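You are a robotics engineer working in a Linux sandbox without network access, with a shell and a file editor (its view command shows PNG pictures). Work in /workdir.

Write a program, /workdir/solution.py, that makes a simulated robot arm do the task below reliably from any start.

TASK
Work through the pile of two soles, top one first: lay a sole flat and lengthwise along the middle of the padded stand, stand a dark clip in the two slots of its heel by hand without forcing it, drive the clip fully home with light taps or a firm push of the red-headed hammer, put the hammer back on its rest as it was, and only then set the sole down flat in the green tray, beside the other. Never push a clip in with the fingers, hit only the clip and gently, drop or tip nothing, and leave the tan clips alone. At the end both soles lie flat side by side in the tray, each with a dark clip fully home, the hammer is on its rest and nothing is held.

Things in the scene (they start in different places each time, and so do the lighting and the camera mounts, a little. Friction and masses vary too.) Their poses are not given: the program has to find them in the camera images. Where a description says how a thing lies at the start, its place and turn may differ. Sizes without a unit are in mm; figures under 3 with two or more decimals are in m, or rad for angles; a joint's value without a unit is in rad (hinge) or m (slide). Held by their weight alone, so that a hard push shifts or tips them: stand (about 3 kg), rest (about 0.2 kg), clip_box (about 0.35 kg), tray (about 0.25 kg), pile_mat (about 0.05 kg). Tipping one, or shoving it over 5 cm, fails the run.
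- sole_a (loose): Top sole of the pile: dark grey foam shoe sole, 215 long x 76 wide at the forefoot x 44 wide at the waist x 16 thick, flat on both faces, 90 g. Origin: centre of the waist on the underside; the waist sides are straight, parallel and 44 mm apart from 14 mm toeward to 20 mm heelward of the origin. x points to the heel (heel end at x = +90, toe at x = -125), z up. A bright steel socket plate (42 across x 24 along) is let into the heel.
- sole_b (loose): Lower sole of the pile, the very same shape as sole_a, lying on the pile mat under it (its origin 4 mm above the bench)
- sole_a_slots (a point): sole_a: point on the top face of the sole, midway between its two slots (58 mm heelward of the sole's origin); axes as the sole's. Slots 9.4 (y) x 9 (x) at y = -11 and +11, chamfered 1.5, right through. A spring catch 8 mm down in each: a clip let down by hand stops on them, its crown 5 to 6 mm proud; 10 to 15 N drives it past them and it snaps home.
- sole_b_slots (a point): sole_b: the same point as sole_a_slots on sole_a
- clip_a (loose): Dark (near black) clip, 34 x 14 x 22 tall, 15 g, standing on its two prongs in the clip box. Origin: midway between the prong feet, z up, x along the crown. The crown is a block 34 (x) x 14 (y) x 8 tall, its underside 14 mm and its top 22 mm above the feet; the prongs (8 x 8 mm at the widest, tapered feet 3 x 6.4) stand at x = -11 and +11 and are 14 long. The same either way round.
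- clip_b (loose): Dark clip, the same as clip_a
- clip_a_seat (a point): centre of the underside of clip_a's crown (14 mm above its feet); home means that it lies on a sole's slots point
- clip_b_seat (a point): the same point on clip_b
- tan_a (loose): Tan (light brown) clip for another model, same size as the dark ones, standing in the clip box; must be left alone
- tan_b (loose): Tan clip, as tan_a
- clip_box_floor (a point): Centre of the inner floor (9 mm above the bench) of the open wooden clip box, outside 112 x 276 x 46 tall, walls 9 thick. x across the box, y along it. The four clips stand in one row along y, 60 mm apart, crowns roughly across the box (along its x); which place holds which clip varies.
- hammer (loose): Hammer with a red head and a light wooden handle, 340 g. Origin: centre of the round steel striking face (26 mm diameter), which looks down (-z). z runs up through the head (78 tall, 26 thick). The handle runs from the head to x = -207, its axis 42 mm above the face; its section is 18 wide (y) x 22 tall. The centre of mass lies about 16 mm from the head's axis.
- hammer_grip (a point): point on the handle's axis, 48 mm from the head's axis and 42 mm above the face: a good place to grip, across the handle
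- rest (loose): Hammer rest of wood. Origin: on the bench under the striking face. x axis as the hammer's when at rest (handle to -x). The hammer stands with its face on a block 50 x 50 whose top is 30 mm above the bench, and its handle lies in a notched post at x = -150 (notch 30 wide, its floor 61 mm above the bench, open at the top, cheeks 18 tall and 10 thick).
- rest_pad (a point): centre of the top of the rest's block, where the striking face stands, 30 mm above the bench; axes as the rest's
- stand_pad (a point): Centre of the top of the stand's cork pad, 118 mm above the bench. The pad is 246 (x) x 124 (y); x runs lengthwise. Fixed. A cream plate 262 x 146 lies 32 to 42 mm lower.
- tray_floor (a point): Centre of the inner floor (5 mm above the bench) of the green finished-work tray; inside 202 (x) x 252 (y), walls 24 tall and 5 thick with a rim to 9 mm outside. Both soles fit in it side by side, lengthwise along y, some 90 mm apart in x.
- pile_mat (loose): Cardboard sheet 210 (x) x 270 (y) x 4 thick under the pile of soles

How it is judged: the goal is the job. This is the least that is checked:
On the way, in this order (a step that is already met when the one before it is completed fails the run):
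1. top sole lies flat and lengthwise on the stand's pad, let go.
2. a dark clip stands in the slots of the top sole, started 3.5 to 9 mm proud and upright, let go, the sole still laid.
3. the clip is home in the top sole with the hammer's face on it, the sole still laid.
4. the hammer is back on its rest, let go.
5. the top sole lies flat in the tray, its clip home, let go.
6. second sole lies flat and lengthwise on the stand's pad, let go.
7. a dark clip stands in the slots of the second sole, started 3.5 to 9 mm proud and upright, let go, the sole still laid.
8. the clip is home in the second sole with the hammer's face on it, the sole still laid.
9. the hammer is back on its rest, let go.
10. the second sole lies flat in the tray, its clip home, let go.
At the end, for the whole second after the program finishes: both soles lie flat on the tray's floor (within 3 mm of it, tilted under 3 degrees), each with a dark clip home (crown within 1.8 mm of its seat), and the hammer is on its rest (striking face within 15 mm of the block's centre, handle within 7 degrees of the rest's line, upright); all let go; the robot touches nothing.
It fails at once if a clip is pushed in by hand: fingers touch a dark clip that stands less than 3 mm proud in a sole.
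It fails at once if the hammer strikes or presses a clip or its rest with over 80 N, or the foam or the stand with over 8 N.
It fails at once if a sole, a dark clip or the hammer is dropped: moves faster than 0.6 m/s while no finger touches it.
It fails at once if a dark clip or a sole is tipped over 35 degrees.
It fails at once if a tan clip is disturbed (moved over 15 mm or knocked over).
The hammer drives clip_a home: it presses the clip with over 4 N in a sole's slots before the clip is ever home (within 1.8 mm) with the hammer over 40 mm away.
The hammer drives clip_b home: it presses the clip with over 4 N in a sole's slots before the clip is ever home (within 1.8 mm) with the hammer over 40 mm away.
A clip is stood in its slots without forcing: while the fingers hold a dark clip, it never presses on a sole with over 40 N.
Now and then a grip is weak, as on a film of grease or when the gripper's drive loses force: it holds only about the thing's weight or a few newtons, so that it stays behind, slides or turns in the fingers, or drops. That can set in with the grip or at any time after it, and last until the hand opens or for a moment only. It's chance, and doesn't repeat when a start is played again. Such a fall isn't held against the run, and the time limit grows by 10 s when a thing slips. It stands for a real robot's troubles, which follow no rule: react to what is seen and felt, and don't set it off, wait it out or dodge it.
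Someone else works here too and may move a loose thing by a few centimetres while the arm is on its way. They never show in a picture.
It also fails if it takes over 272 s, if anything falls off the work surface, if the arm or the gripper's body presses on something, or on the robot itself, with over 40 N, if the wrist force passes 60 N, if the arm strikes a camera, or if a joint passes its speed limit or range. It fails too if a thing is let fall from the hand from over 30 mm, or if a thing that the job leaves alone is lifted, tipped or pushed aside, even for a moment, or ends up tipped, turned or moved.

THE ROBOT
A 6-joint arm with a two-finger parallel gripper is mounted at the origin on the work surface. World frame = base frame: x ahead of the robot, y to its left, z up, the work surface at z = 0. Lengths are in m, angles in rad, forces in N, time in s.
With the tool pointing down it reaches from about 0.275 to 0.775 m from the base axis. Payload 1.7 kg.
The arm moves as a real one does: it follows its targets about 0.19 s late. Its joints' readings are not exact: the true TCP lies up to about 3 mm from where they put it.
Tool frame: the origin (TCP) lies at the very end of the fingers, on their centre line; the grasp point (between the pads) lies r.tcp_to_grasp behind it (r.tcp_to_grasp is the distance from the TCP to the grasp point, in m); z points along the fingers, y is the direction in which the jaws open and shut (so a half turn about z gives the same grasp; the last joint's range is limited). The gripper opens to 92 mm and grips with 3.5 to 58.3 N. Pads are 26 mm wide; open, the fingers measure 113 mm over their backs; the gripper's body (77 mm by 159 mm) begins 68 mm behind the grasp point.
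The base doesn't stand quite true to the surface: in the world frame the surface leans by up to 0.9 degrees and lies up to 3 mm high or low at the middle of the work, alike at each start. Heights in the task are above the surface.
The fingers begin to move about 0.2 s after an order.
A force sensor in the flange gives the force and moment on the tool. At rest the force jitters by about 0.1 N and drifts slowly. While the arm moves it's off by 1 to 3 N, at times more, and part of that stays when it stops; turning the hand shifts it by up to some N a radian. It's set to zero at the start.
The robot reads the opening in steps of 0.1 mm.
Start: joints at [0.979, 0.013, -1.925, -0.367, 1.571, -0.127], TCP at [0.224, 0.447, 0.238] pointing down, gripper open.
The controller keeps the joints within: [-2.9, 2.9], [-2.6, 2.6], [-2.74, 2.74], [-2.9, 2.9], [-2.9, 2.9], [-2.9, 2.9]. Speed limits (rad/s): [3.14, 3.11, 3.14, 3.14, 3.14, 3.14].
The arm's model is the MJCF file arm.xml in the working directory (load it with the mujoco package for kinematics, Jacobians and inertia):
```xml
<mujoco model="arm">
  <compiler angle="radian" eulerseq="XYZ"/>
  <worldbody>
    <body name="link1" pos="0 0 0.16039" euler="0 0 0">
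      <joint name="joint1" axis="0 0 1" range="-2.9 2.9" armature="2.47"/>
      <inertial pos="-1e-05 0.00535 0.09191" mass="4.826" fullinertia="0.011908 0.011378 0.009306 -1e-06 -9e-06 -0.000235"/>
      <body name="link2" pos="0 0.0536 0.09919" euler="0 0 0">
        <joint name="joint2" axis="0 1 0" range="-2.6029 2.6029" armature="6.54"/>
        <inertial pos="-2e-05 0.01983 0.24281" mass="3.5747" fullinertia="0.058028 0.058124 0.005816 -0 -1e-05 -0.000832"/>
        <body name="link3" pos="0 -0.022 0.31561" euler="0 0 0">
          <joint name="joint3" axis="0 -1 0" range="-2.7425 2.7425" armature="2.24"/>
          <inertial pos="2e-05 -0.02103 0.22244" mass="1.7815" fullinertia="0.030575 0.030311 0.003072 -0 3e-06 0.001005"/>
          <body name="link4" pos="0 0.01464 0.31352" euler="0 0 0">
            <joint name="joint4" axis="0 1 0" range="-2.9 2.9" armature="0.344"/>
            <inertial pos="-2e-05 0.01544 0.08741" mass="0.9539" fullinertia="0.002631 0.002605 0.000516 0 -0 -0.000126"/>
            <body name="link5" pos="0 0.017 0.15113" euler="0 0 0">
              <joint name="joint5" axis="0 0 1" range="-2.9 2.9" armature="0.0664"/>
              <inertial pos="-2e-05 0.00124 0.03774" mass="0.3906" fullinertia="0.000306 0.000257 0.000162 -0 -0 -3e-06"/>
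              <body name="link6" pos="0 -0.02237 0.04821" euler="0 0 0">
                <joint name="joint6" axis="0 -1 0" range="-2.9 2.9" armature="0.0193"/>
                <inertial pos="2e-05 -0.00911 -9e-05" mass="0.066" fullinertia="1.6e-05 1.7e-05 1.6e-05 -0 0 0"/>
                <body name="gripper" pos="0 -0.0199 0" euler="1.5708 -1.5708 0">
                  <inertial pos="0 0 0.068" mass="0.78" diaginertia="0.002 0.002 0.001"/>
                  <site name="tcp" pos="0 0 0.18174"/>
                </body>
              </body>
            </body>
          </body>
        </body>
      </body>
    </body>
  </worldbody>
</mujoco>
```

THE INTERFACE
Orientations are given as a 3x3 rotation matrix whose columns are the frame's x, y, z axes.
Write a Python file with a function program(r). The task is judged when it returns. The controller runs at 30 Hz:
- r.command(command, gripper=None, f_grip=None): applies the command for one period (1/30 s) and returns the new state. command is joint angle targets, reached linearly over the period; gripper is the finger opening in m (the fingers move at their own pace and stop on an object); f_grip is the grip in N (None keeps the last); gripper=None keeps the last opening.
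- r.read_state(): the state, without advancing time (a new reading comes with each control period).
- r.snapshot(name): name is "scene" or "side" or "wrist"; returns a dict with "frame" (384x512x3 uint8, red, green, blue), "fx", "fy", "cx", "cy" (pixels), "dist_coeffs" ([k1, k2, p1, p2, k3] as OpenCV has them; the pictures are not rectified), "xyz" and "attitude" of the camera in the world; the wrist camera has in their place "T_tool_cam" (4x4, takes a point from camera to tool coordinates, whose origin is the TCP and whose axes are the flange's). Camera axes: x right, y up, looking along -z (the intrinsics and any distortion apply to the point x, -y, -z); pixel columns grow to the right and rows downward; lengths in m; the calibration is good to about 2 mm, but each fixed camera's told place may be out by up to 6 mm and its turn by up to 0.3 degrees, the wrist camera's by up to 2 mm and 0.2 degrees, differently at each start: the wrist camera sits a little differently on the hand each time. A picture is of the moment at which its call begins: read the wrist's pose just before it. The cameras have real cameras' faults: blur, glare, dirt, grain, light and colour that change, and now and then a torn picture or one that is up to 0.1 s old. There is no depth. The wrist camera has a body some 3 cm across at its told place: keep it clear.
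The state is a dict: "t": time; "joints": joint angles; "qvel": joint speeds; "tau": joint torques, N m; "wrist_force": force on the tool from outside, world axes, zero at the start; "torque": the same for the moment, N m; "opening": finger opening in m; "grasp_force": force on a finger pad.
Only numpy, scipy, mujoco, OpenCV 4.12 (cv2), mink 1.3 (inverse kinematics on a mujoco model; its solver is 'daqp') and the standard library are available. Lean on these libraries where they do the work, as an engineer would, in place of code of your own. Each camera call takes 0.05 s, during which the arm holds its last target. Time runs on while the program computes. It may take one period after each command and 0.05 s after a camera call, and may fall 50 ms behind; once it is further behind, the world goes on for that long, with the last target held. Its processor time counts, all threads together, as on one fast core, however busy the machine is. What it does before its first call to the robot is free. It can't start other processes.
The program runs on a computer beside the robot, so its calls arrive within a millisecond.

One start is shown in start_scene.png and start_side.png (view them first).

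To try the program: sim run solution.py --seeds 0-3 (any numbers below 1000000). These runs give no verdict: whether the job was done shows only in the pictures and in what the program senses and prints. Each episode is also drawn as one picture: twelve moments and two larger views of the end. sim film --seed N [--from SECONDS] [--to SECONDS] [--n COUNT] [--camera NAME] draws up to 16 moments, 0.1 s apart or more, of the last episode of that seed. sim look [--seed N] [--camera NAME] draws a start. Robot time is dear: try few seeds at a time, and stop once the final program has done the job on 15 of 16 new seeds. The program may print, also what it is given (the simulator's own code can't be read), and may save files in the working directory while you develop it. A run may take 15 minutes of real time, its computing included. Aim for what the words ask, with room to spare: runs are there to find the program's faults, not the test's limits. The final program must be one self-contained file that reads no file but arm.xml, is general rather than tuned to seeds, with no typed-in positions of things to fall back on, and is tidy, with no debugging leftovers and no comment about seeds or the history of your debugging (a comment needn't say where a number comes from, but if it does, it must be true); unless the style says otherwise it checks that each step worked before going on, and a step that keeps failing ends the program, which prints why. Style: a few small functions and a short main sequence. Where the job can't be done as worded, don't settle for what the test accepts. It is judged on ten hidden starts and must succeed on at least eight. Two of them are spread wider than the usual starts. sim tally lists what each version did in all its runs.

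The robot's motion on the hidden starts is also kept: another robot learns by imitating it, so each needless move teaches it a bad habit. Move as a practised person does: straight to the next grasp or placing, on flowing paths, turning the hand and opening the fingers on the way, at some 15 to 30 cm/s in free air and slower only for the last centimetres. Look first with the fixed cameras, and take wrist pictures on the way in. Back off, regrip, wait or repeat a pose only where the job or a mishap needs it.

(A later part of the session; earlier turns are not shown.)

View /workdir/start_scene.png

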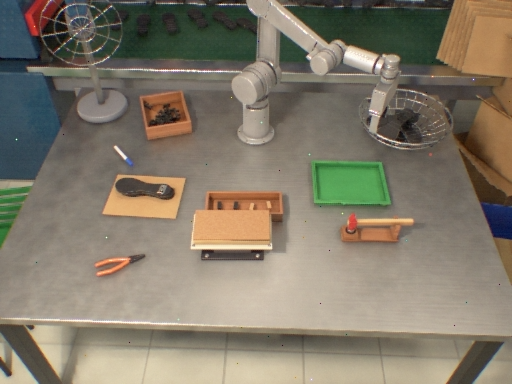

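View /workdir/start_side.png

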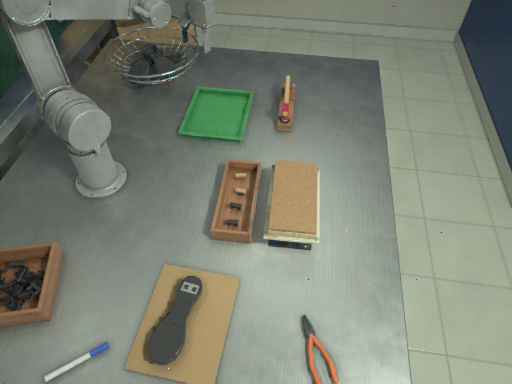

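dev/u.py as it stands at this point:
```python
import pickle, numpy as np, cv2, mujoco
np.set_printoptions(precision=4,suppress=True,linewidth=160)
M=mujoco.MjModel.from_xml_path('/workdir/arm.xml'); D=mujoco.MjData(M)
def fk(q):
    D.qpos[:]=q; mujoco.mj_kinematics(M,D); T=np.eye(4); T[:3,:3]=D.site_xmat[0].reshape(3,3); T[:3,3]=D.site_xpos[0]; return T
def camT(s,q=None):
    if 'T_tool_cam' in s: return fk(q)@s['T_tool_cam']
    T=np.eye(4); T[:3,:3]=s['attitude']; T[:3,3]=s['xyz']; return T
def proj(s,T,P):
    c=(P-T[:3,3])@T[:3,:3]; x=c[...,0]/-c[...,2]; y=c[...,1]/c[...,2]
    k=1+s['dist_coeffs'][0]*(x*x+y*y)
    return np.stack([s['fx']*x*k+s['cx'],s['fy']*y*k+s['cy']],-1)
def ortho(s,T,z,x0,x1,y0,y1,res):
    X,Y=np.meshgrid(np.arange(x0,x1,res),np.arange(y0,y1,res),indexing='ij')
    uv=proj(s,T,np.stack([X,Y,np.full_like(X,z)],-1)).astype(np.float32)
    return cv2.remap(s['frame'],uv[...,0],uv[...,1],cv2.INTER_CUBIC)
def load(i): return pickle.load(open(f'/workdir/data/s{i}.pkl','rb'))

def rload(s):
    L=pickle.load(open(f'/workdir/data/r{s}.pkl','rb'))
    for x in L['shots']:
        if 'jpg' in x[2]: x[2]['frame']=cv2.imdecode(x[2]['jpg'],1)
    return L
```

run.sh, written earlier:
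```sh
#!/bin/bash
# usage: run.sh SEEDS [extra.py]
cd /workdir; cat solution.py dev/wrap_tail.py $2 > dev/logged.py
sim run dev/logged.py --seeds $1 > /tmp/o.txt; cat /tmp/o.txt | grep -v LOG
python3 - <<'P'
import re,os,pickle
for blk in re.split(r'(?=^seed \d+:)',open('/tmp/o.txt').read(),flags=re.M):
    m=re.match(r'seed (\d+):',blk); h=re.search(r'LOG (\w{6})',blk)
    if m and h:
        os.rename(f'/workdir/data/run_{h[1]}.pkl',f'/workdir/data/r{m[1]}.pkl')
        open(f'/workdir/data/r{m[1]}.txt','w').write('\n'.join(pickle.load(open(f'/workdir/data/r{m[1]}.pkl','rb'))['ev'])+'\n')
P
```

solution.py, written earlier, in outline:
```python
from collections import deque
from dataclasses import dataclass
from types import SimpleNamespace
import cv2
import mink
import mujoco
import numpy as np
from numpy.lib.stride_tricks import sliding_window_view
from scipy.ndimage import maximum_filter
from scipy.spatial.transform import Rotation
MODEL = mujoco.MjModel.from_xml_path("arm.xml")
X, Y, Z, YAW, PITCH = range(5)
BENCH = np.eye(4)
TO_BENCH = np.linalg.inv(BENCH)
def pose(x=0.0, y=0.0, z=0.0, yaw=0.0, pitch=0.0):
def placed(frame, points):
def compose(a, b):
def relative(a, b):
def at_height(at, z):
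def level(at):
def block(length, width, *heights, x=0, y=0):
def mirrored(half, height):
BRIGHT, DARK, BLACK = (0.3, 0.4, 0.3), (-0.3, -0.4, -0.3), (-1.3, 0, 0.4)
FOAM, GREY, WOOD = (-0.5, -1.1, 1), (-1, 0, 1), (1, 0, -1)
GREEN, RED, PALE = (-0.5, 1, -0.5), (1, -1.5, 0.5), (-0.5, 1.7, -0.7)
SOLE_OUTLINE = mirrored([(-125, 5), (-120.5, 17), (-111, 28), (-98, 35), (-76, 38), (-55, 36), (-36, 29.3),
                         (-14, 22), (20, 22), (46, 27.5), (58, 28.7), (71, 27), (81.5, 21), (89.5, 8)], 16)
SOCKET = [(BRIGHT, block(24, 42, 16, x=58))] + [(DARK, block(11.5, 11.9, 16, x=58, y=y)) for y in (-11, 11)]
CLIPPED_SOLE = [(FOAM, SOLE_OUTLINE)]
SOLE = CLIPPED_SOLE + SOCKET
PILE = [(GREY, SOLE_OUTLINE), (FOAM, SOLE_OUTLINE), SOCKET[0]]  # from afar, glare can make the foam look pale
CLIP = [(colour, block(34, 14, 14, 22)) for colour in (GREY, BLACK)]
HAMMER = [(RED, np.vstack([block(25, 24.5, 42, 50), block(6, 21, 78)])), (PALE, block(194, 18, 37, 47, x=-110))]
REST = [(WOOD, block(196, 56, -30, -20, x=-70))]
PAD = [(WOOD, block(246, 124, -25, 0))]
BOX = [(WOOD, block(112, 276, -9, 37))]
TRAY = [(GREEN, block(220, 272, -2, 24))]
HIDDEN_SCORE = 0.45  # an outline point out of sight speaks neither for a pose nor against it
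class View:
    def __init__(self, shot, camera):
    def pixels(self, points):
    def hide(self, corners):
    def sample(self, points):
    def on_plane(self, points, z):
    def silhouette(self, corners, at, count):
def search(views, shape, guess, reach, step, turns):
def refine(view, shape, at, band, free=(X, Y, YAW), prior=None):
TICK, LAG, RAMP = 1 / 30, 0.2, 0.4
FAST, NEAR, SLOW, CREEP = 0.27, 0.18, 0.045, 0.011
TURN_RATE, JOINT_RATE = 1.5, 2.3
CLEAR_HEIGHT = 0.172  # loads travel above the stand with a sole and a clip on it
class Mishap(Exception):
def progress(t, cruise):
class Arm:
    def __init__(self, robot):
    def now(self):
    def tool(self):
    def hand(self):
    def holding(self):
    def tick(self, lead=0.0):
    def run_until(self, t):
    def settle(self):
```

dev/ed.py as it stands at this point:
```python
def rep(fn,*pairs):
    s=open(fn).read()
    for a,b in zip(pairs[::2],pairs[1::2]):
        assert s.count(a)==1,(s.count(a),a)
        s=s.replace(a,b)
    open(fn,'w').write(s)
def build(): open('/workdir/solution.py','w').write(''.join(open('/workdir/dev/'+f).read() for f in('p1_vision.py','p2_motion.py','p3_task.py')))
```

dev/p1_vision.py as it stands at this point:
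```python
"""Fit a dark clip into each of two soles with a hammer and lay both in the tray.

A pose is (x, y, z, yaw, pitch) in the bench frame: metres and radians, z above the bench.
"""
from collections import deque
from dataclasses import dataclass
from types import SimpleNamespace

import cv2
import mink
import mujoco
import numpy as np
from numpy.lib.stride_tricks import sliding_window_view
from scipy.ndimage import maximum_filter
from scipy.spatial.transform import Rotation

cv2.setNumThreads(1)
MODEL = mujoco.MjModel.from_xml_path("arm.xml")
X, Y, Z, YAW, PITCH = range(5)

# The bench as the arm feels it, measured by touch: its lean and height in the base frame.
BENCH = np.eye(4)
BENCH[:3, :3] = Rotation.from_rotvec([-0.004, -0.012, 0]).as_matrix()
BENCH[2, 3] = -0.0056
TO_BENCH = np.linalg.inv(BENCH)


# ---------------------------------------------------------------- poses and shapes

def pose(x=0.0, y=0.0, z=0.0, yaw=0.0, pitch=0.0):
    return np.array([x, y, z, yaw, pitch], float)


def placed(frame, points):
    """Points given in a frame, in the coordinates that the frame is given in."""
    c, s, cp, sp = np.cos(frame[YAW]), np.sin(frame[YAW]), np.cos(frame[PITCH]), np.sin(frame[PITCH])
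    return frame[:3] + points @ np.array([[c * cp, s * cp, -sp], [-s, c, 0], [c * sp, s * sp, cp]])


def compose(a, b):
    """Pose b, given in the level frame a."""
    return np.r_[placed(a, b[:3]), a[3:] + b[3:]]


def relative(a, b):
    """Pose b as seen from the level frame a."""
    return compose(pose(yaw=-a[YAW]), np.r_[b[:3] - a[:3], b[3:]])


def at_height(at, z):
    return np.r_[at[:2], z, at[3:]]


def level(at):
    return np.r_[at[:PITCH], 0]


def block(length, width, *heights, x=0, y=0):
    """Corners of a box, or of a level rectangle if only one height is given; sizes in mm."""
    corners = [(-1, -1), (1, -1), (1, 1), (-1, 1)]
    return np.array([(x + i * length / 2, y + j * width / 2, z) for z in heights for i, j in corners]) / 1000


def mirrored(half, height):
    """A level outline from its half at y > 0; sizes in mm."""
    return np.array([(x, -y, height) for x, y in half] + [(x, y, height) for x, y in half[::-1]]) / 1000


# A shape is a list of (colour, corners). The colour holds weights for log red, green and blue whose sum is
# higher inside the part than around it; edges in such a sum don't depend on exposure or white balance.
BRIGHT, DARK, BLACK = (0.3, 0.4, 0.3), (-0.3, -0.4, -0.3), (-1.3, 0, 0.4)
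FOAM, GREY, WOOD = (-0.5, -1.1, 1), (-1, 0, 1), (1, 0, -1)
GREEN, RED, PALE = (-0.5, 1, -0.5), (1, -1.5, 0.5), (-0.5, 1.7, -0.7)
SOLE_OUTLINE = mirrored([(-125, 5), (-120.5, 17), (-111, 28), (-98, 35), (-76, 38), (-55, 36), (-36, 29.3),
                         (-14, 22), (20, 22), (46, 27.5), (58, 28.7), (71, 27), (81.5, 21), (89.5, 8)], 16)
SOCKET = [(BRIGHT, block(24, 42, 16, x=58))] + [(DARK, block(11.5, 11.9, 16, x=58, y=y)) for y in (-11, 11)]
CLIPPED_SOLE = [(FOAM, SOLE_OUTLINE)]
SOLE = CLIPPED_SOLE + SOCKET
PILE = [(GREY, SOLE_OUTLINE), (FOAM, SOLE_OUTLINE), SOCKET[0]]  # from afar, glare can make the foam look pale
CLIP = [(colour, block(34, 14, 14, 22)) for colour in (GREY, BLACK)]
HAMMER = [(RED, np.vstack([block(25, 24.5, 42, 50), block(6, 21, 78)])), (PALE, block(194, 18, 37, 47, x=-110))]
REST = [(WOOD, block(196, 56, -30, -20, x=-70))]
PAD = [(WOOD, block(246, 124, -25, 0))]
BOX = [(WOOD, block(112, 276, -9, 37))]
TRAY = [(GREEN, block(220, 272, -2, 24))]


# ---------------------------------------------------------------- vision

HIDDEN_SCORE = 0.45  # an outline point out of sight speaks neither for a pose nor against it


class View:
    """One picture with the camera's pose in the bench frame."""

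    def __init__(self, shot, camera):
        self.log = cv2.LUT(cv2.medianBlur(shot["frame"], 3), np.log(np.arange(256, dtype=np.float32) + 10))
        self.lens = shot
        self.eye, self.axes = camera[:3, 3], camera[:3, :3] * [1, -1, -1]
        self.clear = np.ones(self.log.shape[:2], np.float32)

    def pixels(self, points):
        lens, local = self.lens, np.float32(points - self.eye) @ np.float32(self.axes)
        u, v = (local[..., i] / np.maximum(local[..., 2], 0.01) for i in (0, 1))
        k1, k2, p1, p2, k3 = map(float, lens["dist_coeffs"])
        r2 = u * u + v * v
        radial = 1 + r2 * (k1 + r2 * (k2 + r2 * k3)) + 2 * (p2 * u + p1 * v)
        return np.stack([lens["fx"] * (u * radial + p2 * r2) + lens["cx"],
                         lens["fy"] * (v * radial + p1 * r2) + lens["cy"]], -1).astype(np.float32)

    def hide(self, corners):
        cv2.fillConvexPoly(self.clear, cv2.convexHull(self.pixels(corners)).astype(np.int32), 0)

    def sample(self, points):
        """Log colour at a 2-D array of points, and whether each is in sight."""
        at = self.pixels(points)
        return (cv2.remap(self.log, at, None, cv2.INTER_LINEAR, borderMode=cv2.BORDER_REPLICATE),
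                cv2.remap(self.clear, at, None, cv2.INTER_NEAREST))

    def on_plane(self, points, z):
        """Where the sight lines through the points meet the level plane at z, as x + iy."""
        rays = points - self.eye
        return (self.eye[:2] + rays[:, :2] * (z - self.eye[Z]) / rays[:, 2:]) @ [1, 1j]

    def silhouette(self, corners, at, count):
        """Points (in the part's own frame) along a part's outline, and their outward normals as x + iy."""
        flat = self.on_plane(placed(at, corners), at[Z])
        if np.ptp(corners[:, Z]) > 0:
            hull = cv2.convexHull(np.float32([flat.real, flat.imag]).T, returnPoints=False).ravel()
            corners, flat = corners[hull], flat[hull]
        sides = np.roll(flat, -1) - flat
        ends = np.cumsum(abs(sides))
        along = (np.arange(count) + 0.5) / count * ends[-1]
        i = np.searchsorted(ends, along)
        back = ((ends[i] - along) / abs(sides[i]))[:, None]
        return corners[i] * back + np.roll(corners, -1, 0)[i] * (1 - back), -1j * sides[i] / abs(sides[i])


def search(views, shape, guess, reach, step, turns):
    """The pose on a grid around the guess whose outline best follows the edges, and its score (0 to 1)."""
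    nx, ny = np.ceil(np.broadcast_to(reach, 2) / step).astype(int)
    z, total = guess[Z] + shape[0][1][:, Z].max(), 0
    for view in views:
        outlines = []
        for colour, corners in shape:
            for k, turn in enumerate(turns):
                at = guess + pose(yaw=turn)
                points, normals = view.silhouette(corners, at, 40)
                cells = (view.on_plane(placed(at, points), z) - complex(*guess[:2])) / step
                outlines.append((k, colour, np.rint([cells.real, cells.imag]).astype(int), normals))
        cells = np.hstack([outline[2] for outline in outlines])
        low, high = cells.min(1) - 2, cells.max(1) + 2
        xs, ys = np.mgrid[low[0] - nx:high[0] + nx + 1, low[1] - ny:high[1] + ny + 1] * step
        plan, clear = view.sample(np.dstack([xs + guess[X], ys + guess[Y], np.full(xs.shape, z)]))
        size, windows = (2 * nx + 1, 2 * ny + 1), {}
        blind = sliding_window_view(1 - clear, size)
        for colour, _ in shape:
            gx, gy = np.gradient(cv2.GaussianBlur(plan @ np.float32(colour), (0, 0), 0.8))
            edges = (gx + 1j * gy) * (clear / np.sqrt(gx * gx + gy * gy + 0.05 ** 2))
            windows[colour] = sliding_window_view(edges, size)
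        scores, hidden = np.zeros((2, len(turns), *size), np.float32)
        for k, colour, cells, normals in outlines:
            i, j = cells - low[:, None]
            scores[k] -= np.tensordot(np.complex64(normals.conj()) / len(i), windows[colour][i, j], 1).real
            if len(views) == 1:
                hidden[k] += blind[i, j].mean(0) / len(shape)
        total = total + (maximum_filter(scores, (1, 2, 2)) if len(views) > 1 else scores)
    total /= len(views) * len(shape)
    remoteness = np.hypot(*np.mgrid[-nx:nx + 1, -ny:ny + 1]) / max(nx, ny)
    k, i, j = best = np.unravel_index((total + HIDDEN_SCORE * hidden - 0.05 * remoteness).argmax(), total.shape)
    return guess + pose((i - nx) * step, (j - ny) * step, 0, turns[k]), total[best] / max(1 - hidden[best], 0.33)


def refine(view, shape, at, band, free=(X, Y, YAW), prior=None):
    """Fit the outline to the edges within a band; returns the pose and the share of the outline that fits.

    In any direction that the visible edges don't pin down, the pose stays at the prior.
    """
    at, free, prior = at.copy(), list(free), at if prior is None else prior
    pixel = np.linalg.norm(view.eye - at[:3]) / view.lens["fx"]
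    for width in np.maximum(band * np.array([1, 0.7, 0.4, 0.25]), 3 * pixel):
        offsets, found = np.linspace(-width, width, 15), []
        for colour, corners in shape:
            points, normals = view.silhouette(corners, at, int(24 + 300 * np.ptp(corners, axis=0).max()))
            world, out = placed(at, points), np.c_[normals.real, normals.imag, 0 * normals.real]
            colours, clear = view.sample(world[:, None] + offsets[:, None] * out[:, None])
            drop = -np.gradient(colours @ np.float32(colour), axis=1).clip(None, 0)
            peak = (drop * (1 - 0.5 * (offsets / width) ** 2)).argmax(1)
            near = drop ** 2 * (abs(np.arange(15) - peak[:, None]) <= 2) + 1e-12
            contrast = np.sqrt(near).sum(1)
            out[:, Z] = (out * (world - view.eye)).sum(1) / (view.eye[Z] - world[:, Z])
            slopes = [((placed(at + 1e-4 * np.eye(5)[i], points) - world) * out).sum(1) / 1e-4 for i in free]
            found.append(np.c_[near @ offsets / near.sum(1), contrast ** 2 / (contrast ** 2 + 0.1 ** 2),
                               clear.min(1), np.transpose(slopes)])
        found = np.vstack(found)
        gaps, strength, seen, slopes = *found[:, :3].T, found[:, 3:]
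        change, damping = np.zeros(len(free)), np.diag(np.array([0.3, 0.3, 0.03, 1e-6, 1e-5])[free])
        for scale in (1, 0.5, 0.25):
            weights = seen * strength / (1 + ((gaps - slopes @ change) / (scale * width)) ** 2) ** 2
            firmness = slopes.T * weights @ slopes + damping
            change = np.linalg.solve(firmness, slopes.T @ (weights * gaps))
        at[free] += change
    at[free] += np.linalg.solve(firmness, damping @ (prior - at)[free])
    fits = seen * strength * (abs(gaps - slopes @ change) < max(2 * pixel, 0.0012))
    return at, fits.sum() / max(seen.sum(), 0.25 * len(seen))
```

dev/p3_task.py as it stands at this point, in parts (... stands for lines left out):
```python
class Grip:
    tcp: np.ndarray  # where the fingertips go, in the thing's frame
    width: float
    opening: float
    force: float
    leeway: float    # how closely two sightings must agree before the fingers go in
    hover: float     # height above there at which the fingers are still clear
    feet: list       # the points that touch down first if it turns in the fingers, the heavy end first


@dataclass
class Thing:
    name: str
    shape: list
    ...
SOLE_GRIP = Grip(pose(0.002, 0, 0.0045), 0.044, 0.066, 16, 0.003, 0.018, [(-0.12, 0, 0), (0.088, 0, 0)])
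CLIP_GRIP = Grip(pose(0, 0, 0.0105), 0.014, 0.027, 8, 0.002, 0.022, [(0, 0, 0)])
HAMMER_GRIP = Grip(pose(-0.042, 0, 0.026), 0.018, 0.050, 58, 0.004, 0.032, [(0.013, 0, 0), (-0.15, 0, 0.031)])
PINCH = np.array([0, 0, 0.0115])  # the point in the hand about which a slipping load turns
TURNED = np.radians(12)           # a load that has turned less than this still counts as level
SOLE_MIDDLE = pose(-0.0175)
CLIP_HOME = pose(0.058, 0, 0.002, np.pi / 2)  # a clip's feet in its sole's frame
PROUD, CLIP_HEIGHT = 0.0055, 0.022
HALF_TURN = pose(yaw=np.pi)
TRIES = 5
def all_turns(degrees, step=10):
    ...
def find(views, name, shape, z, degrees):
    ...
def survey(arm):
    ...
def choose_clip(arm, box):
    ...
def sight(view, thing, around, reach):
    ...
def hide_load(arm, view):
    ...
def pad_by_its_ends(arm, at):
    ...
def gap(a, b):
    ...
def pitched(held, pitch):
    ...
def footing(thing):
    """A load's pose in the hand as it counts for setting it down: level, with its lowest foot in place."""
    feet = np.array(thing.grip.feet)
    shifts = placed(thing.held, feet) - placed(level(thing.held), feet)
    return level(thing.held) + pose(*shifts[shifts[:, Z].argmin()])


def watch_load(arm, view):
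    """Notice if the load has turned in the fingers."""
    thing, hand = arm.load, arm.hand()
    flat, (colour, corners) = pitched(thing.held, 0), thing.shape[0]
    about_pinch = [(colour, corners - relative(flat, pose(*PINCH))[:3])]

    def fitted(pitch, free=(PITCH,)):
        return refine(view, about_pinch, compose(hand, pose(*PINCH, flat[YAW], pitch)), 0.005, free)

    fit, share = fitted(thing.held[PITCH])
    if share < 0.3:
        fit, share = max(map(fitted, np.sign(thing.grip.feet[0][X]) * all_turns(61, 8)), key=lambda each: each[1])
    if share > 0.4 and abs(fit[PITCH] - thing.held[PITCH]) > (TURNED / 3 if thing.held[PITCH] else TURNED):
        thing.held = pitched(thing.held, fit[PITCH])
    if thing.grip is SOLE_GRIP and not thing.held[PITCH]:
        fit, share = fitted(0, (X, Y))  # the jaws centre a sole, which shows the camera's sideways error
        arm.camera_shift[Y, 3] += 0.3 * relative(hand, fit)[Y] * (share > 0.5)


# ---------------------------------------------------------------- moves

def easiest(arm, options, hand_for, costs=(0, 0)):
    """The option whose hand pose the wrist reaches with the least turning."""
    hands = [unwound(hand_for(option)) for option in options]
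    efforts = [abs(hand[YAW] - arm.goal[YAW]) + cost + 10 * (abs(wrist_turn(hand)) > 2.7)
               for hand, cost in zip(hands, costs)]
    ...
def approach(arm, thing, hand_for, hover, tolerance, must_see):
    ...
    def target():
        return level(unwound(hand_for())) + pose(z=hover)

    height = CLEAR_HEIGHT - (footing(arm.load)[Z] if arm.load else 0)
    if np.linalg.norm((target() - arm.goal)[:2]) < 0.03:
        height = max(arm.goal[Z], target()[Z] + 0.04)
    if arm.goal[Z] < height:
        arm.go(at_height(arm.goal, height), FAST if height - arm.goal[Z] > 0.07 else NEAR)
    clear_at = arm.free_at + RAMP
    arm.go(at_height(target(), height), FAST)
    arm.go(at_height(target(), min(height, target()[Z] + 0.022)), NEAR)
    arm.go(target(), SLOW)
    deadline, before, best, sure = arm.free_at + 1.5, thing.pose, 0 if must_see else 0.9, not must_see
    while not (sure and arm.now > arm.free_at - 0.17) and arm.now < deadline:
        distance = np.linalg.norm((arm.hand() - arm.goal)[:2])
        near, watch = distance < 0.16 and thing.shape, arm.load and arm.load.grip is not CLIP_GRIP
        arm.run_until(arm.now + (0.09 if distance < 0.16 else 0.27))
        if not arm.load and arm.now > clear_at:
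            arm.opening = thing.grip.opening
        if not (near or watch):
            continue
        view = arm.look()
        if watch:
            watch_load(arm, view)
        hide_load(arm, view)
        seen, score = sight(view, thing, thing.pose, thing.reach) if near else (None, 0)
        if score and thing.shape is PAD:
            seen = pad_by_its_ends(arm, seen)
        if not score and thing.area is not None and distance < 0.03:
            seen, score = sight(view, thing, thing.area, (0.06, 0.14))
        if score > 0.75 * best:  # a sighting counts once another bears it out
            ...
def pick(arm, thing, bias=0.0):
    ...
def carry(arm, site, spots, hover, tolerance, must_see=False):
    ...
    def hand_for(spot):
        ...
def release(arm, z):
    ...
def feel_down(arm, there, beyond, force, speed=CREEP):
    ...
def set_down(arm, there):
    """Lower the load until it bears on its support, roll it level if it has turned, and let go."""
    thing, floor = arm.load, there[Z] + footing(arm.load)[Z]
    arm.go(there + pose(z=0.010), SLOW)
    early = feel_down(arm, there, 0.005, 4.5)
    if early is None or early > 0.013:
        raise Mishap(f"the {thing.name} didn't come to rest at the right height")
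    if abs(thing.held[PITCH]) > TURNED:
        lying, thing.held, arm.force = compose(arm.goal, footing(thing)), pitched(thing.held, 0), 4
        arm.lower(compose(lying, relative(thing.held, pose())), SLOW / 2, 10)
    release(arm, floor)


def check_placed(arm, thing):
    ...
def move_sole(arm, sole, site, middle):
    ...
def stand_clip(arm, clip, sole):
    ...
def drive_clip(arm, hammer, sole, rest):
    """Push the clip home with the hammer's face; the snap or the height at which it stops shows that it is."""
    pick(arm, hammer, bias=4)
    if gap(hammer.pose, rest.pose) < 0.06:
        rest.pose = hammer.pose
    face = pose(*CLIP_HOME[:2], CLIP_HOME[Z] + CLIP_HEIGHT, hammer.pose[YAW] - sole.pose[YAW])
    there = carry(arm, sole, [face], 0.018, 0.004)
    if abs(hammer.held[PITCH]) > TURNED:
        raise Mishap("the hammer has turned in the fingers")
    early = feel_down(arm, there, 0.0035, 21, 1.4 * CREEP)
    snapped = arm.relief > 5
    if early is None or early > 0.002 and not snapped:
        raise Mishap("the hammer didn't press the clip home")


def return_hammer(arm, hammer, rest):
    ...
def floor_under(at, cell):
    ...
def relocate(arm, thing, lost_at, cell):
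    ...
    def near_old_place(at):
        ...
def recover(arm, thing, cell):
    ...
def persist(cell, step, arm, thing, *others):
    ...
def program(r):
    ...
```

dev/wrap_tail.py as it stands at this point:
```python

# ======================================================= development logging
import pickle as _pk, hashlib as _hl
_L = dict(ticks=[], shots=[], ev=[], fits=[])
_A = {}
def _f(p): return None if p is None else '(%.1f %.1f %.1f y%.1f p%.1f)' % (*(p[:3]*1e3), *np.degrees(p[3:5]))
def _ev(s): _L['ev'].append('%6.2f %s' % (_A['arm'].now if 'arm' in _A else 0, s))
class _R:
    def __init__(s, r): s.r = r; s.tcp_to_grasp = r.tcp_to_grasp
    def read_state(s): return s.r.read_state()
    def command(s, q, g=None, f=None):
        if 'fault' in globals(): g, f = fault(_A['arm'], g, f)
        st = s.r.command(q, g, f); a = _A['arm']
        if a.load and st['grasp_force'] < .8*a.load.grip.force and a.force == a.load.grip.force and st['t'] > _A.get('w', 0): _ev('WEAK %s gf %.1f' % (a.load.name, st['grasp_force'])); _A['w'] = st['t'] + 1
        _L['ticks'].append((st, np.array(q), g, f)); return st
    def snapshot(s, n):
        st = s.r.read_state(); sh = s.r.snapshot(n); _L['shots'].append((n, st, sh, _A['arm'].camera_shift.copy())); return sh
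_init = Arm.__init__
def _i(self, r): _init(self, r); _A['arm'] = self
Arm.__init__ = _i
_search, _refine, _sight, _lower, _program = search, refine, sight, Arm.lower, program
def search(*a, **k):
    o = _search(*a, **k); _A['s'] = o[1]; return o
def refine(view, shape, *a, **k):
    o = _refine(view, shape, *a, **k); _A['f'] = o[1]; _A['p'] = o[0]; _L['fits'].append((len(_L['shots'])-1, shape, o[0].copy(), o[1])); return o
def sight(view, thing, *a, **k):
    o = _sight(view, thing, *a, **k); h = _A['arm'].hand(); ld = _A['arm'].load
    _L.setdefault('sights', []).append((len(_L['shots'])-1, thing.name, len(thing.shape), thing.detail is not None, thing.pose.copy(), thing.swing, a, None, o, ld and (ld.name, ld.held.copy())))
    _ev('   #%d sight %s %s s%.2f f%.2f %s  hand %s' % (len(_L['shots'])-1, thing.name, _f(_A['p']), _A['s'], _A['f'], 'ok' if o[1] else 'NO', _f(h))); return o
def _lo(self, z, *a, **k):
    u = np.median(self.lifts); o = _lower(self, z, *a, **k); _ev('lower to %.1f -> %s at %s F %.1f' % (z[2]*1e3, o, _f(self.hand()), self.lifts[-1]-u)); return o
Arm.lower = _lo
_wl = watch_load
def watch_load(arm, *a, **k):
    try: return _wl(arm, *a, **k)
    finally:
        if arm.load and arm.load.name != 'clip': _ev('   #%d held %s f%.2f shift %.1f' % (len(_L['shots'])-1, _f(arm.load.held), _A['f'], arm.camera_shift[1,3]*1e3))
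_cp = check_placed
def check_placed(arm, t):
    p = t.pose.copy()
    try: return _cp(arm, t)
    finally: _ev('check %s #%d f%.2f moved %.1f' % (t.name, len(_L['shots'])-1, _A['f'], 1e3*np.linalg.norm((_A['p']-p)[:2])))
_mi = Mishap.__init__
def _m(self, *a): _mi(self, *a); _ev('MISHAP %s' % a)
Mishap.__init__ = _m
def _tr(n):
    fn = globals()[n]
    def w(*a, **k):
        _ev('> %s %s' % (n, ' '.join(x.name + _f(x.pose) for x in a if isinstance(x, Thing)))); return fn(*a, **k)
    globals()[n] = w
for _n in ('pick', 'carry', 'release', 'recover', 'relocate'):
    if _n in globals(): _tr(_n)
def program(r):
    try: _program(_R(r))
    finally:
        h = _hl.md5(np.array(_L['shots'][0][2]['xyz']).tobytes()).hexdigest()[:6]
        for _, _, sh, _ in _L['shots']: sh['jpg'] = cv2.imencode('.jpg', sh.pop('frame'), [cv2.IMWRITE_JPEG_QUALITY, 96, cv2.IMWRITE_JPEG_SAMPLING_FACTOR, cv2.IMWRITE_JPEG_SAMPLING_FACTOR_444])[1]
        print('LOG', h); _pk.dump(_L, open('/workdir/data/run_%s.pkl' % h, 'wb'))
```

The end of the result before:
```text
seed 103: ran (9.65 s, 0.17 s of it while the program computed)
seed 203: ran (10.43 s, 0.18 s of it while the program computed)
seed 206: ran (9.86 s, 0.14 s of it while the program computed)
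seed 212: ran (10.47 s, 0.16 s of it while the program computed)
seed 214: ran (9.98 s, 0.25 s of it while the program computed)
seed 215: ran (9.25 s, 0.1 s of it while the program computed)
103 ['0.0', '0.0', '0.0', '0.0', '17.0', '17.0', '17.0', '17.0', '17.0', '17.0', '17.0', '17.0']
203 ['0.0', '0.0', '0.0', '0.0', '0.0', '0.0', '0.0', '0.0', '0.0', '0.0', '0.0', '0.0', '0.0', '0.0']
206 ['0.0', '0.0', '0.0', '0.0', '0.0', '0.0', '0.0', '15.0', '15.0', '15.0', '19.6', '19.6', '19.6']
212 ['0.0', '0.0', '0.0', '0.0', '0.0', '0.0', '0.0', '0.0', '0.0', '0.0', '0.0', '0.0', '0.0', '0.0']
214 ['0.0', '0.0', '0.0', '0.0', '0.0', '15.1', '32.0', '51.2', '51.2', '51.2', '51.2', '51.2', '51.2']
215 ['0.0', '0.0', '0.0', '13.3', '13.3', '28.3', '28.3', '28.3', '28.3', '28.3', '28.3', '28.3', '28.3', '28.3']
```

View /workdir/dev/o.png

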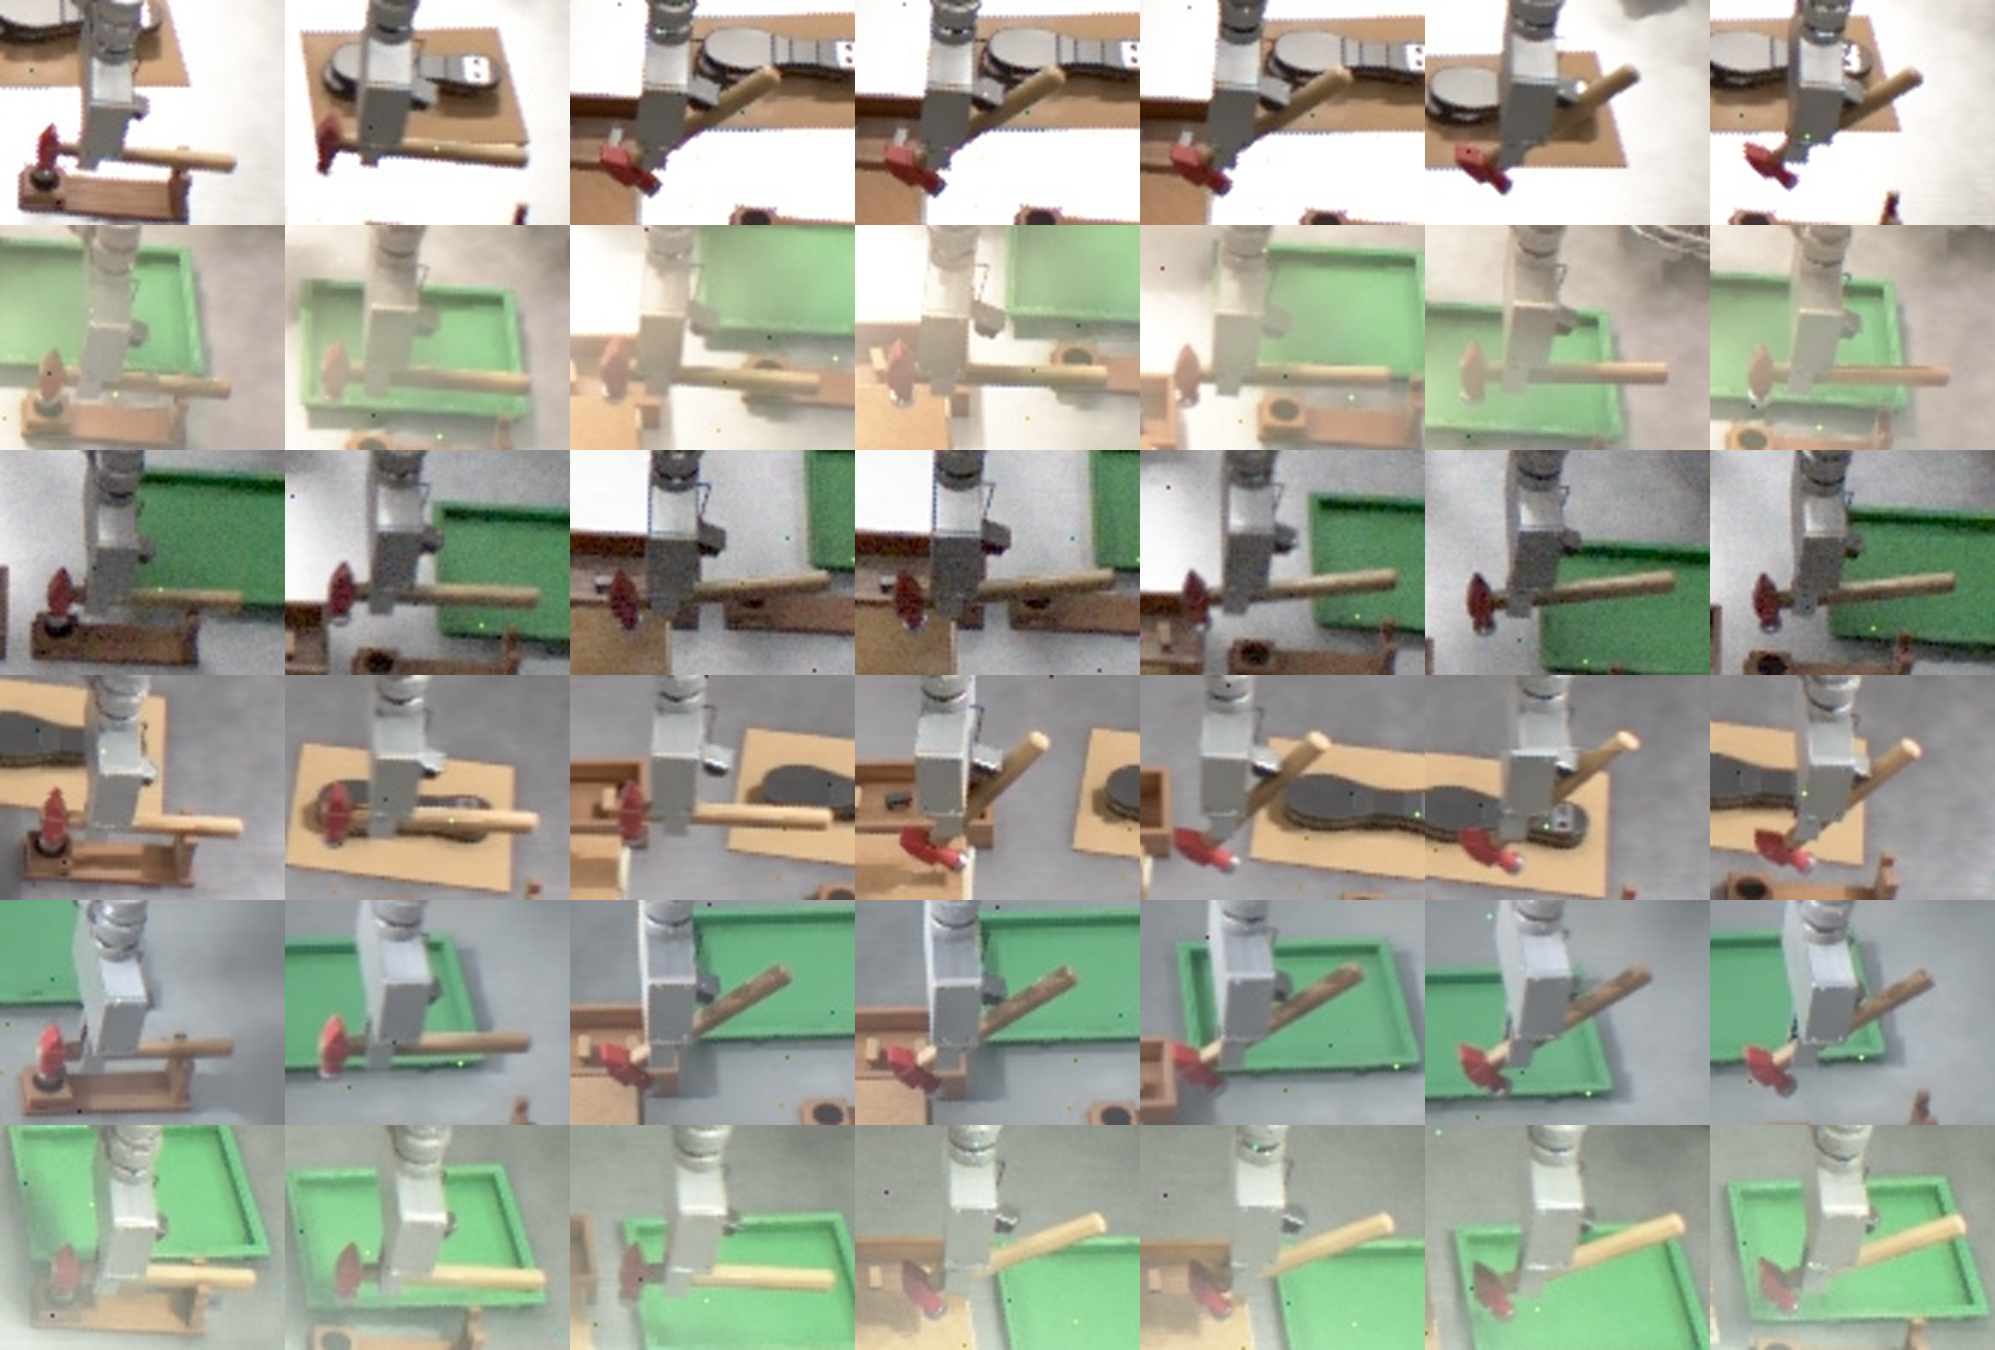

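```bash
cd /workdir && export OMP_NUM_THREADS=1 OPENBLAS_NUM_THREADS=1; for s in 103 203 206 212 214 215; do cp data/r$s.pkl data/r2$s.pkl; done; cd dev; python3 - <<'E'
from ed import *
rep('p1_vision.py','def search(views, shape, guess, reach, step, turns):','def search(views, shape, guess, reach, step, turns, axis=YAW):',
'at = guess + pose(yaw=turn)','at = guess + turn * np.eye(5)[axis]',
'''    return guess + pose((i - nx) * step, (j - ny) * step, 0, turns[k]), total[best] / max(1 - hidden[best], 0.33)
''','''    at = guess + pose((i - nx) * step, (j - ny) * step) + turns[k] * np.eye(5)[axis]
    return at, total[best] / max(1 - hidden[best], 0.33)
''')
build()
E
cd ..; cat > dev/t22.py <<'E'
import os,time,pickle,sys,re; os.chdir('/workdir'); sys.path[:0]=['dev','.']
from u import *; from solution import *; import solution as S
off=relative(pose(.042,0,-.026),pose(*PINCH))[:3]
head=HAMMER[0][1]-off; full=np.vstack([HAMMER[0][1],block(24,24,10)])-off; hd=block(130,18,37,47,x=-142)-off; hd2=block(130,16,33,51,x=-142)-off
C={'head+wood':[(RED,head),(WOOD,hd)],'full+wood':[(RED,full),(WOOD,hd)],'full+wood2':[(RED,full),(WOOD,hd2)],'full+wood+pale':[(RED,full),(WOOD,hd2),(PALE,hd2)],'full+w+r':[(RED,full),(WOOD,hd2),((1.5,-.7,-.8),hd2)]}
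D={}
for s in (103,203,206,212,214,215):
    L=rload(2000+s); D[s]=[]
    for kw,k,t in L['ex']:
        n,st,sh,_=L['shots'][k]; tool=TO_BENCH@fk(st['joints']); D[s].append((View(sh,TO_BENCH@camT(sh)),pose(*tool[:3,3],np.arctan2(tool[1,0],tool[0,0]))))
for n,sh in C.items():
    print(n); t=time.process_time(); c=0
    for s in D:
        o=[search([v],sh,compose(h,pose(*PINCH)),.021,.003,np.radians(np.arange(-3,70,3)),PITCH) for v,h in D[s]]; c+=len(o)
        print('  ',s,' '.join('%3.0f/%02.0f'%(np.degrees(a[4]),100*f) for a,f in o))
    print('  ms',(time.process_time()-t)/c*1e3)
E
python3 dev/t22.py
```

```text
head+wood
   103   6/73   3/64   0/57   3/67  48/64  48/64  48/65  45/62  54/62  51/54  51/63  51/62
   203   3/55   0/60   3/56   3/46   3/38   6/46   6/45   9/46   9/40   9/51   6/53   6/58   6/58   6/63
   206   3/77   3/76   3/76   3/68  12/67  12/71  15/70  15/74  18/75  15/74  15/76  15/77  15/77
   212   3/72   3/73   6/68   0/66   3/61  54/71  54/69  54/68  54/75  57/67  54/62  54/70  54/62  57/64
   214   0/67   0/74   0/79   3/77  42/75  39/74  39/74  39/75  45/72  45/73  42/75  42/71  42/70
   215   3/60   0/62   3/72   3/74   3/68  33/60  33/60  33/61  33/62  33/56  33/61  33/70  36/70  36/70
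  ms 16.829802037500002
full+wood
   103   0/71   0/69  -3/56  -3/66  48/67  48/66  48/67  48/65  51/59  51/57  51/62  51/62
   203  -3/54   0/64   0/57   3/46   3/36   6/43   6/44   6/45   6/37   6/50   6/58   6/63   6/64   3/66
   206   0/75   0/76   0/74  -3/70  12/69  12/73  12/72   9/70  12/72  12/67  12/74  15/76  12/78
   212  -3/73  -3/75   0/62   0/69  -3/68  54/72  54/71  54/70  54/78  57/71  54/65  54/73  54/66  54/66
   214   0/71   0/79   0/83   0/80  39/72  39/72  39/73  39/75  39/73  39/75  39/71  42/71  39/69
   215   0/57  -3/64   0/73   3/79   0/69  30/64  30/66  30/66  30/67  30/62  27/66  33/76  33/76  30/73
  ms 19.0115456625
full+wood2
   103   0/64   0/66   3/55  -3/54  48/63  48/60  48/60  48/56  51/54  51/48  51/55  51/53
   203  -3/53   0/63   0/60   3/45   3/34   6/39   6/40   6/41   6/34   6/50   6/58   6/63   6/63   3/64
   206   0/76   0/78   0/76   0/70  12/65  12/68  12/69  12/67  12/71  12/69  12/77  12/77  12/79
   212  -3/73  -3/76  -3/62   0/73   0/68  54/73  54/75  54/72  54/78  57/72  54/64  54/68  54/66  54/64
   214   0/69   0/77   0/81   0/80  39/72  39/72  39/73  39/73  39/73  39/73  39/69  42/69  39/67
   215   0/59   0/67   0/75   0/79   0/71  30/66  30/66  30/66  30/67  30/62  27/65  30/75  33/76  30/74
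  ms 18.271636749999995
full+wood+pale
   103   3/40   0/42   0/42   0/43  48/38  54/36  48/36  54/34  51/32  54/32  54/32  54/32
   203   3/32   3/35   3/31   3/25   3/29   0/31   3/30   0/31   6/27   6/28   9/32   6/36   9/35   9/32
   206   3/47   3/37   3/41   0/40  12/47  12/50  12/47  12/45  15/36  15/28  21/41  15/35  15/38
   212   0/56   0/60   0/58   0/56   0/51  54/46  57/50  57/47  54/47  57/41  54/43  54/44  54/42  57/40
   214   3/45   3/46   3/43   3/47  45/32  45/30  45/32  45/32  45/31  42/32  45/36  42/37  45/36
   215  -3/52   0/47   3/37   0/41   6/31  30/40  30/42  30/44  30/44  30/41  27/36  30/44  30/38  33/34
  ms 36.85728222499999
full+w+r
   103   0/64   0/62   0/48   0/54  48/60  48/58  48/59  48/54  51/50  51/41  51/51  51/49
   203  -3/54   0/65   0/63   3/47   3/35   6/40   6/41   6/42   9/35   6/54   6/61   6/64   3/64   3/67
   206   0/76   0/81   0/78   0/70  12/60  12/63  12/63  12/66  12/74  12/72  12/78  12/80  12/80
   212   0/71   0/73  -3/58   0/70   0/62  54/72  54/74  54/71  54/79  57/69  54/60  54/66  54/62  54/61
   214   0/65   0/74   0/81  -3/81  39/75  39/75  39/75  39/76  39/74  39/72  39/68  42/69  39/66
   215   0/59   0/68   0/76   0/79   0/76  30/70  30/70  30/70  30/71  30/67  27/69  30/75  33/76  30/75
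  ms 39.16472976249998
```

```bash
cd /workdir/dev && export OMP_NUM_THREADS=1 OPENBLAS_NUM_THREADS=1; python3 - <<'E'
from ed import *
rep('p1_vision.py','''REST = [(WOOD''','''HELD_HAMMER = [(RED, np.vstack([HAMMER[0][1], block(24, 24, 10)])), (WOOD, block(130, 16, 33, 51, x=-142))]
REST = [(WOOD''',
'''    """The pose on a grid around the guess whose outline best follows the edges, and its score (0 to 1)."""''',
'''    """The pose, among a grid of places and some turns, whose outline best follows the edges, and its score."""''')
s=open('p3_task.py').read()
old=s[s.index('def watch_load(arm, view):'):s.index('# ---------------------------------------------------------------- moves')]
loop=s[s.index('        near, watch = distance'):s.index('        if score > 0.75 * best')]
rep('p3_task.py',old,'''def about_pinch(arm, shape):
    """The load's shape with the pinch for its origin, and the pose of that origin while the load is level."""
    flat = pitched(arm.load.held, 0)
    pinch = relative(flat, pose(*PINCH))[:3]
    return [(colour, corners - pinch) for colour, corners in shape], compose(arm.hand(), pose(*PINCH, flat[YAW]))


def note_turn(thing, pitch):
    pitch = pitch if abs(pitch) > TURNED else 0
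    if abs(pitch - thing.held[PITCH]) > TURNED / 3:
        thing.held = pitched(thing.held, pitch)


def watch_hammer(arm):
    """Notice if the hammer has turned in the fingers; the scene camera sees its handle from the side."""
    view = arm.look("scene")
    at, score = search([view], *about_pinch(arm, HELD_HAMMER), 0.021, 0.003, all_turns(70, 3), PITCH)
    if score > 0.45:
        note_turn(arm.load, at[PITCH])


def watch_sole(arm, view):
    """Notice in a wrist picture if the sole has turned in the fingers."""
    sole, (shape, flat) = arm.load, about_pinch(arm, CLIPPED_SOLE)

    def fitted(pitch, free=(PITCH,)):
        return refine(view, shape, flat + pose(pitch=pitch), 0.005, free)

    fit, share = fitted(sole.held[PITCH])
    if share < 0.3:
        fit, share = max(map(fitted, -all_turns(61, 8)), key=lambda each: each[1])
    if share > 0.4:
        note_turn(sole, fit[PITCH])
    if not sole.held[PITCH]:
        fit, share = fitted(0, (X, Y))  # the jaws centre a sole, which shows the camera's sideways error
        arm.camera_shift[Y, 3] += 0.3 * relative(arm.hand(), fit)[Y] * (share > 0.5)


def follow(arm, view, thing, widen):
    """Sight the thing that the hand is heading for, past the load."""
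    hide_load(arm, view)
    seen, score = sight(view, thing, thing.pose, thing.reach)
    if score and thing.shape is PAD:
        return pad_by_its_ends(arm, seen), score
    if not score and widen and thing.area is not None:
        return sight(view, thing, thing.area, (0.06, 0.14))
    return seen, score


''',loop,'''        near, holds = distance < 0.16 and thing.shape, arm.load and arm.load.grip
        arm.run_until(arm.now + (0.09 if distance < 0.16 else 0.27))
        if not holds and arm.now > clear_at:
            arm.opening = thing.grip.opening
        if holds is HAMMER_GRIP:
            watch_hammer(arm)
        view = arm.look() if near or holds is SOLE_GRIP else None
        if holds is SOLE_GRIP:
            watch_sole(arm, view)
        seen, score = follow(arm, view, thing, distance < 0.03) if near else (None, 0)
''',
"# the points that touch down first if it turns in the fingers, the heavy end first","# the points that may touch down first if it turns in the fingers",
"    if abs(thing.held[PITCH]) > TURNED:\n        lying","    if thing.held[PITCH]:\n        lying",
"    if abs(hammer.held[PITCH]) > TURNED:","    if hammer.held[PITCH]:")
build()
w=open('wrap_tail.py').read()
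a=w.index('_wl = watch_load'); b=w.index('_cp = check_placed')
w=w[:a]+'''def _watch(fn):
    def w(arm, *a):
        try: return fn(arm, *a)
        finally:
            if arm.load: _ev('   #%d held %s f%.2f shift %.1f' % (len(_L['shots'])-1, _f(arm.load.held), _A['f' if a else 's'], arm.camera_shift[1,3]*1e3))
    return w
watch_sole, watch_hammer = _watch(watch_sole), _watch(watch_hammer)
'''+w[b:]
open('wrap_tail.py','w').write(w)
E
cat > faultC.py <<'E'

_F = dict(n=0, load=None, t=0)
def fault(arm, g, f):
    if arm.load is not _F['load']:
        _F['load'] = arm.load
        if arm.load: _F['n'] += 1; _F['t'] = arm.now; _F[arm.load.name] = _F.get(arm.load.name, 0) + 1
    if not arm.load: return g, f
    dt, key = arm.now - _F['t'], (arm.load.name, _F[arm.load.name])
    if key == ('hammer', 1) and 1.0 < dt < 1.35: return g, 3.5
    if key == ('hammer', 2) and 4.8 < dt < 5.15: return g, 3.5
    if key == ('top sole', 1) and 1.0 < dt < 1.7: return g, 3.5
    return g, f
_rh = return_hammer
def return_hammer(*a):
    _rh(*a); a[0].go(a[0].goal + pose(z=.08), NEAR); a[0].settle(); raise SystemExit
_p2 = program
def program(r):
    try: _p2(r)
    except SystemExit: pass
E
cd ..; dev/run.sh 212,214 dev/faultC.py; python3 dev/brief.py 212 214
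```

```text
seed 212: ran (32.1 s, 0.15 s of it while the program computed)
  peaks (forces smoothed over 0.04 s; joint_speed as a share of its limit): {'wrist_N': 9.72, 'joint_speed': 0.53}
  printed:
    the hammer has turned in the fingers; trying again
    the hammer didn't come to rest at the right height; trying again
    the hammer didn't come to rest at the right height; trying again
    the hammer didn't come to rest at the right height; trying again
    Stopped: the hammer didn't come to rest at the right height
seed 214: ran (50.32 s, 0.43 s of it while the program computed)
  peaks (forces smoothed over 0.04 s; joint_speed as a share of its limit): {'wrist_N': 8.6, 'joint_speed': 0.56}; upsets: ['stand was moved 24 mm at 7.6 s']
  printed:
    the hammer has turned in the fingers; trying again
    the fingers missed the hammer; trying again
    the fingers missed the hammer; trying again
    the fingers missed the hammer; trying again
    Stopped: the fingers missed the hammer
seed 212 drawn, picture: /workdir/pics/film_110_212.png
seed 214 drawn, picture: /workdir/pics/film_110_214.png
2 run
== seed 212
0.30 pick top sole #4-9 ++++++ s0.85 f0.97 dev 0 0 0 0 0
3.65 carry pad | held -2.0,-4.5,p0.0 fmin 0.95 sh 0.4
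4.70 WEAK top sole gf 3.5 #17-19 ++ s0.95 f0.83 dev 1 | held -2.0,-4.5,p0.0 fmin 0.65 sh 0.5 || z 122.2/117.5 T F5.5 || chk #21 f0.87 moved 0.4
8.30 pick clip #22-29 ++++++++ s0.84 f0.75 dev 1 1 1 2 1 1 1
11.98 carry top sole #30-33 ++++ s0.80 f0.88 dev 1 1 0 || z 135.4/133.0 T F3.5
16.55 pick hammer #34-38 +++++ s0.87 f0.64 dev 1 1 1 3
20.37 carry top sole | held 42.0,-26.0,p0.0 fmin 0.73 sh 0.5
21.42 WEAK hammer gf 3.5 | held -5.7,-44.5,p54.0 fmin 0.69 sh 0.5
22.28 MISHAP the hammer has turned in the fingers
22.28 recover hammer
22.28 carry rest #50-56 +++. s0.64 f0.71 dev 0 1 | held -5.7,-44.5,p54.0 fmin 0.62 sh 0.5 || z 98.5/51.0 T F8.4
25.20 MISHAP the hammer didn't come to rest at the right height
25.20 recover hammer
25.20 carry rest #58-64 ++++ s0.63 f0.63 dev 2 1 1 | held -5.7,-44.5,p54.0 fmin 0.60 sh 0.5 || z 98.4/51.0 T F9.3
26.87 MISHAP the hammer didn't come to rest at the right height
26.87 recover hammer
26.87 carry rest #66-72 ++++ s0.58 f0.59 dev 2 1 0 | held -5.7,-44.5,p54.0 fmin 0.58 sh 0.5 || z 98.4/51.0 T F9.5
28.53 MISHAP the hammer didn't come to rest at the right height
28.53 recover hammer
28.53 carry rest #74-80 ++++ s0.62 f0.63 dev 1 0 1 | held -5.7,-44.5,p54.0 fmin 0.58 sh 0.5 || z 98.4/51.0 T F9.4
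30.20 MISHAP the hammer didn't come to rest at the right height
== seed 214
0.36 pick top sole #4-10 +++++++ s0.79 f0.96 dev 2 1 1 1 0 0
5.92 carry pad | held -2.0,-4.5,p0.0 fmin 0.93 sh -0.7
6.97 WEAK top sole gf 3.5 #17-19 ++ s0.80 f0.56 dev 21 | held -2.0,-4.5,p0.0 fmin 0.86 sh -0.9 || z 121.6/117.5 T F5.8 || chk #21 f0.85 moved 0.8
10.32 pick clip #22-29 ++++++++ s0.89 f0.82 dev 10 2 1 1 1 1 0
13.71 carry top sole #30-33 ++++ s0.78 f0.78 dev 1 1 0 || z 133.8/133.0 T F4.8
18.18 pick hammer #34-38 +++++ s0.79 f0.54 dev 2 1 0 1
21.99 carry top sole | held 42.0,-26.0,p0.0 fmin 0.69 sh -0.9
23.04 WEAK hammer gf 3.5 #45-47 ++ s0.95 f0.86 dev 0 | held -5.7,-44.5,p54.0 fmin 0.61 sh -0.9
24.06 MISHAP the hammer has turned in the fingers
24.06 recover hammer
24.06 carry rest #52-60 ++++. s0.60 f0.55 dev 5 4 1 | held -5.7,-44.5,p54.0 fmin 0.58 sh -0.9 || z 97.8/51.0 T F6.4 || z 97.1/68.7 T F10.5
27.43 pick hammer #61-65 +++++ s0.80 f0.49 dev 3 3 2 2
29.74 MISHAP the fingers missed the hammer
29.74 recover hammer
30.11 relocate hammer #66-66 +.+ s0.61 f0.63 dev 0
31.57 pick hammer #67-86 ++++++++++++++++++++ s0.61 f0.38 dev 9 9 9 8 8 8 8 7 7 6 5 5 3 2 1 1 1 1 3
37.12 MISHAP the fingers missed the hammer
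37.12 recover hammer
37.48 relocate hammer #87-87 .+ s0.58 f0.44 dev 
39.12 pick hammer #88-95 ++++++++ s0.62 f0.42 dev 2 2 3 2 1 3 1
42.73 MISHAP the fingers missed the hammer
42.73 recover hammer
43.10 relocate hammer #96-96 .+ s0.60 f0.43 dev 
44.73 pick hammer #97-104 ++++++++ s0.63 f0.39 dev 3 3 2 1 0 2 1
48.35 MISHAP the fingers missed the hammer
```

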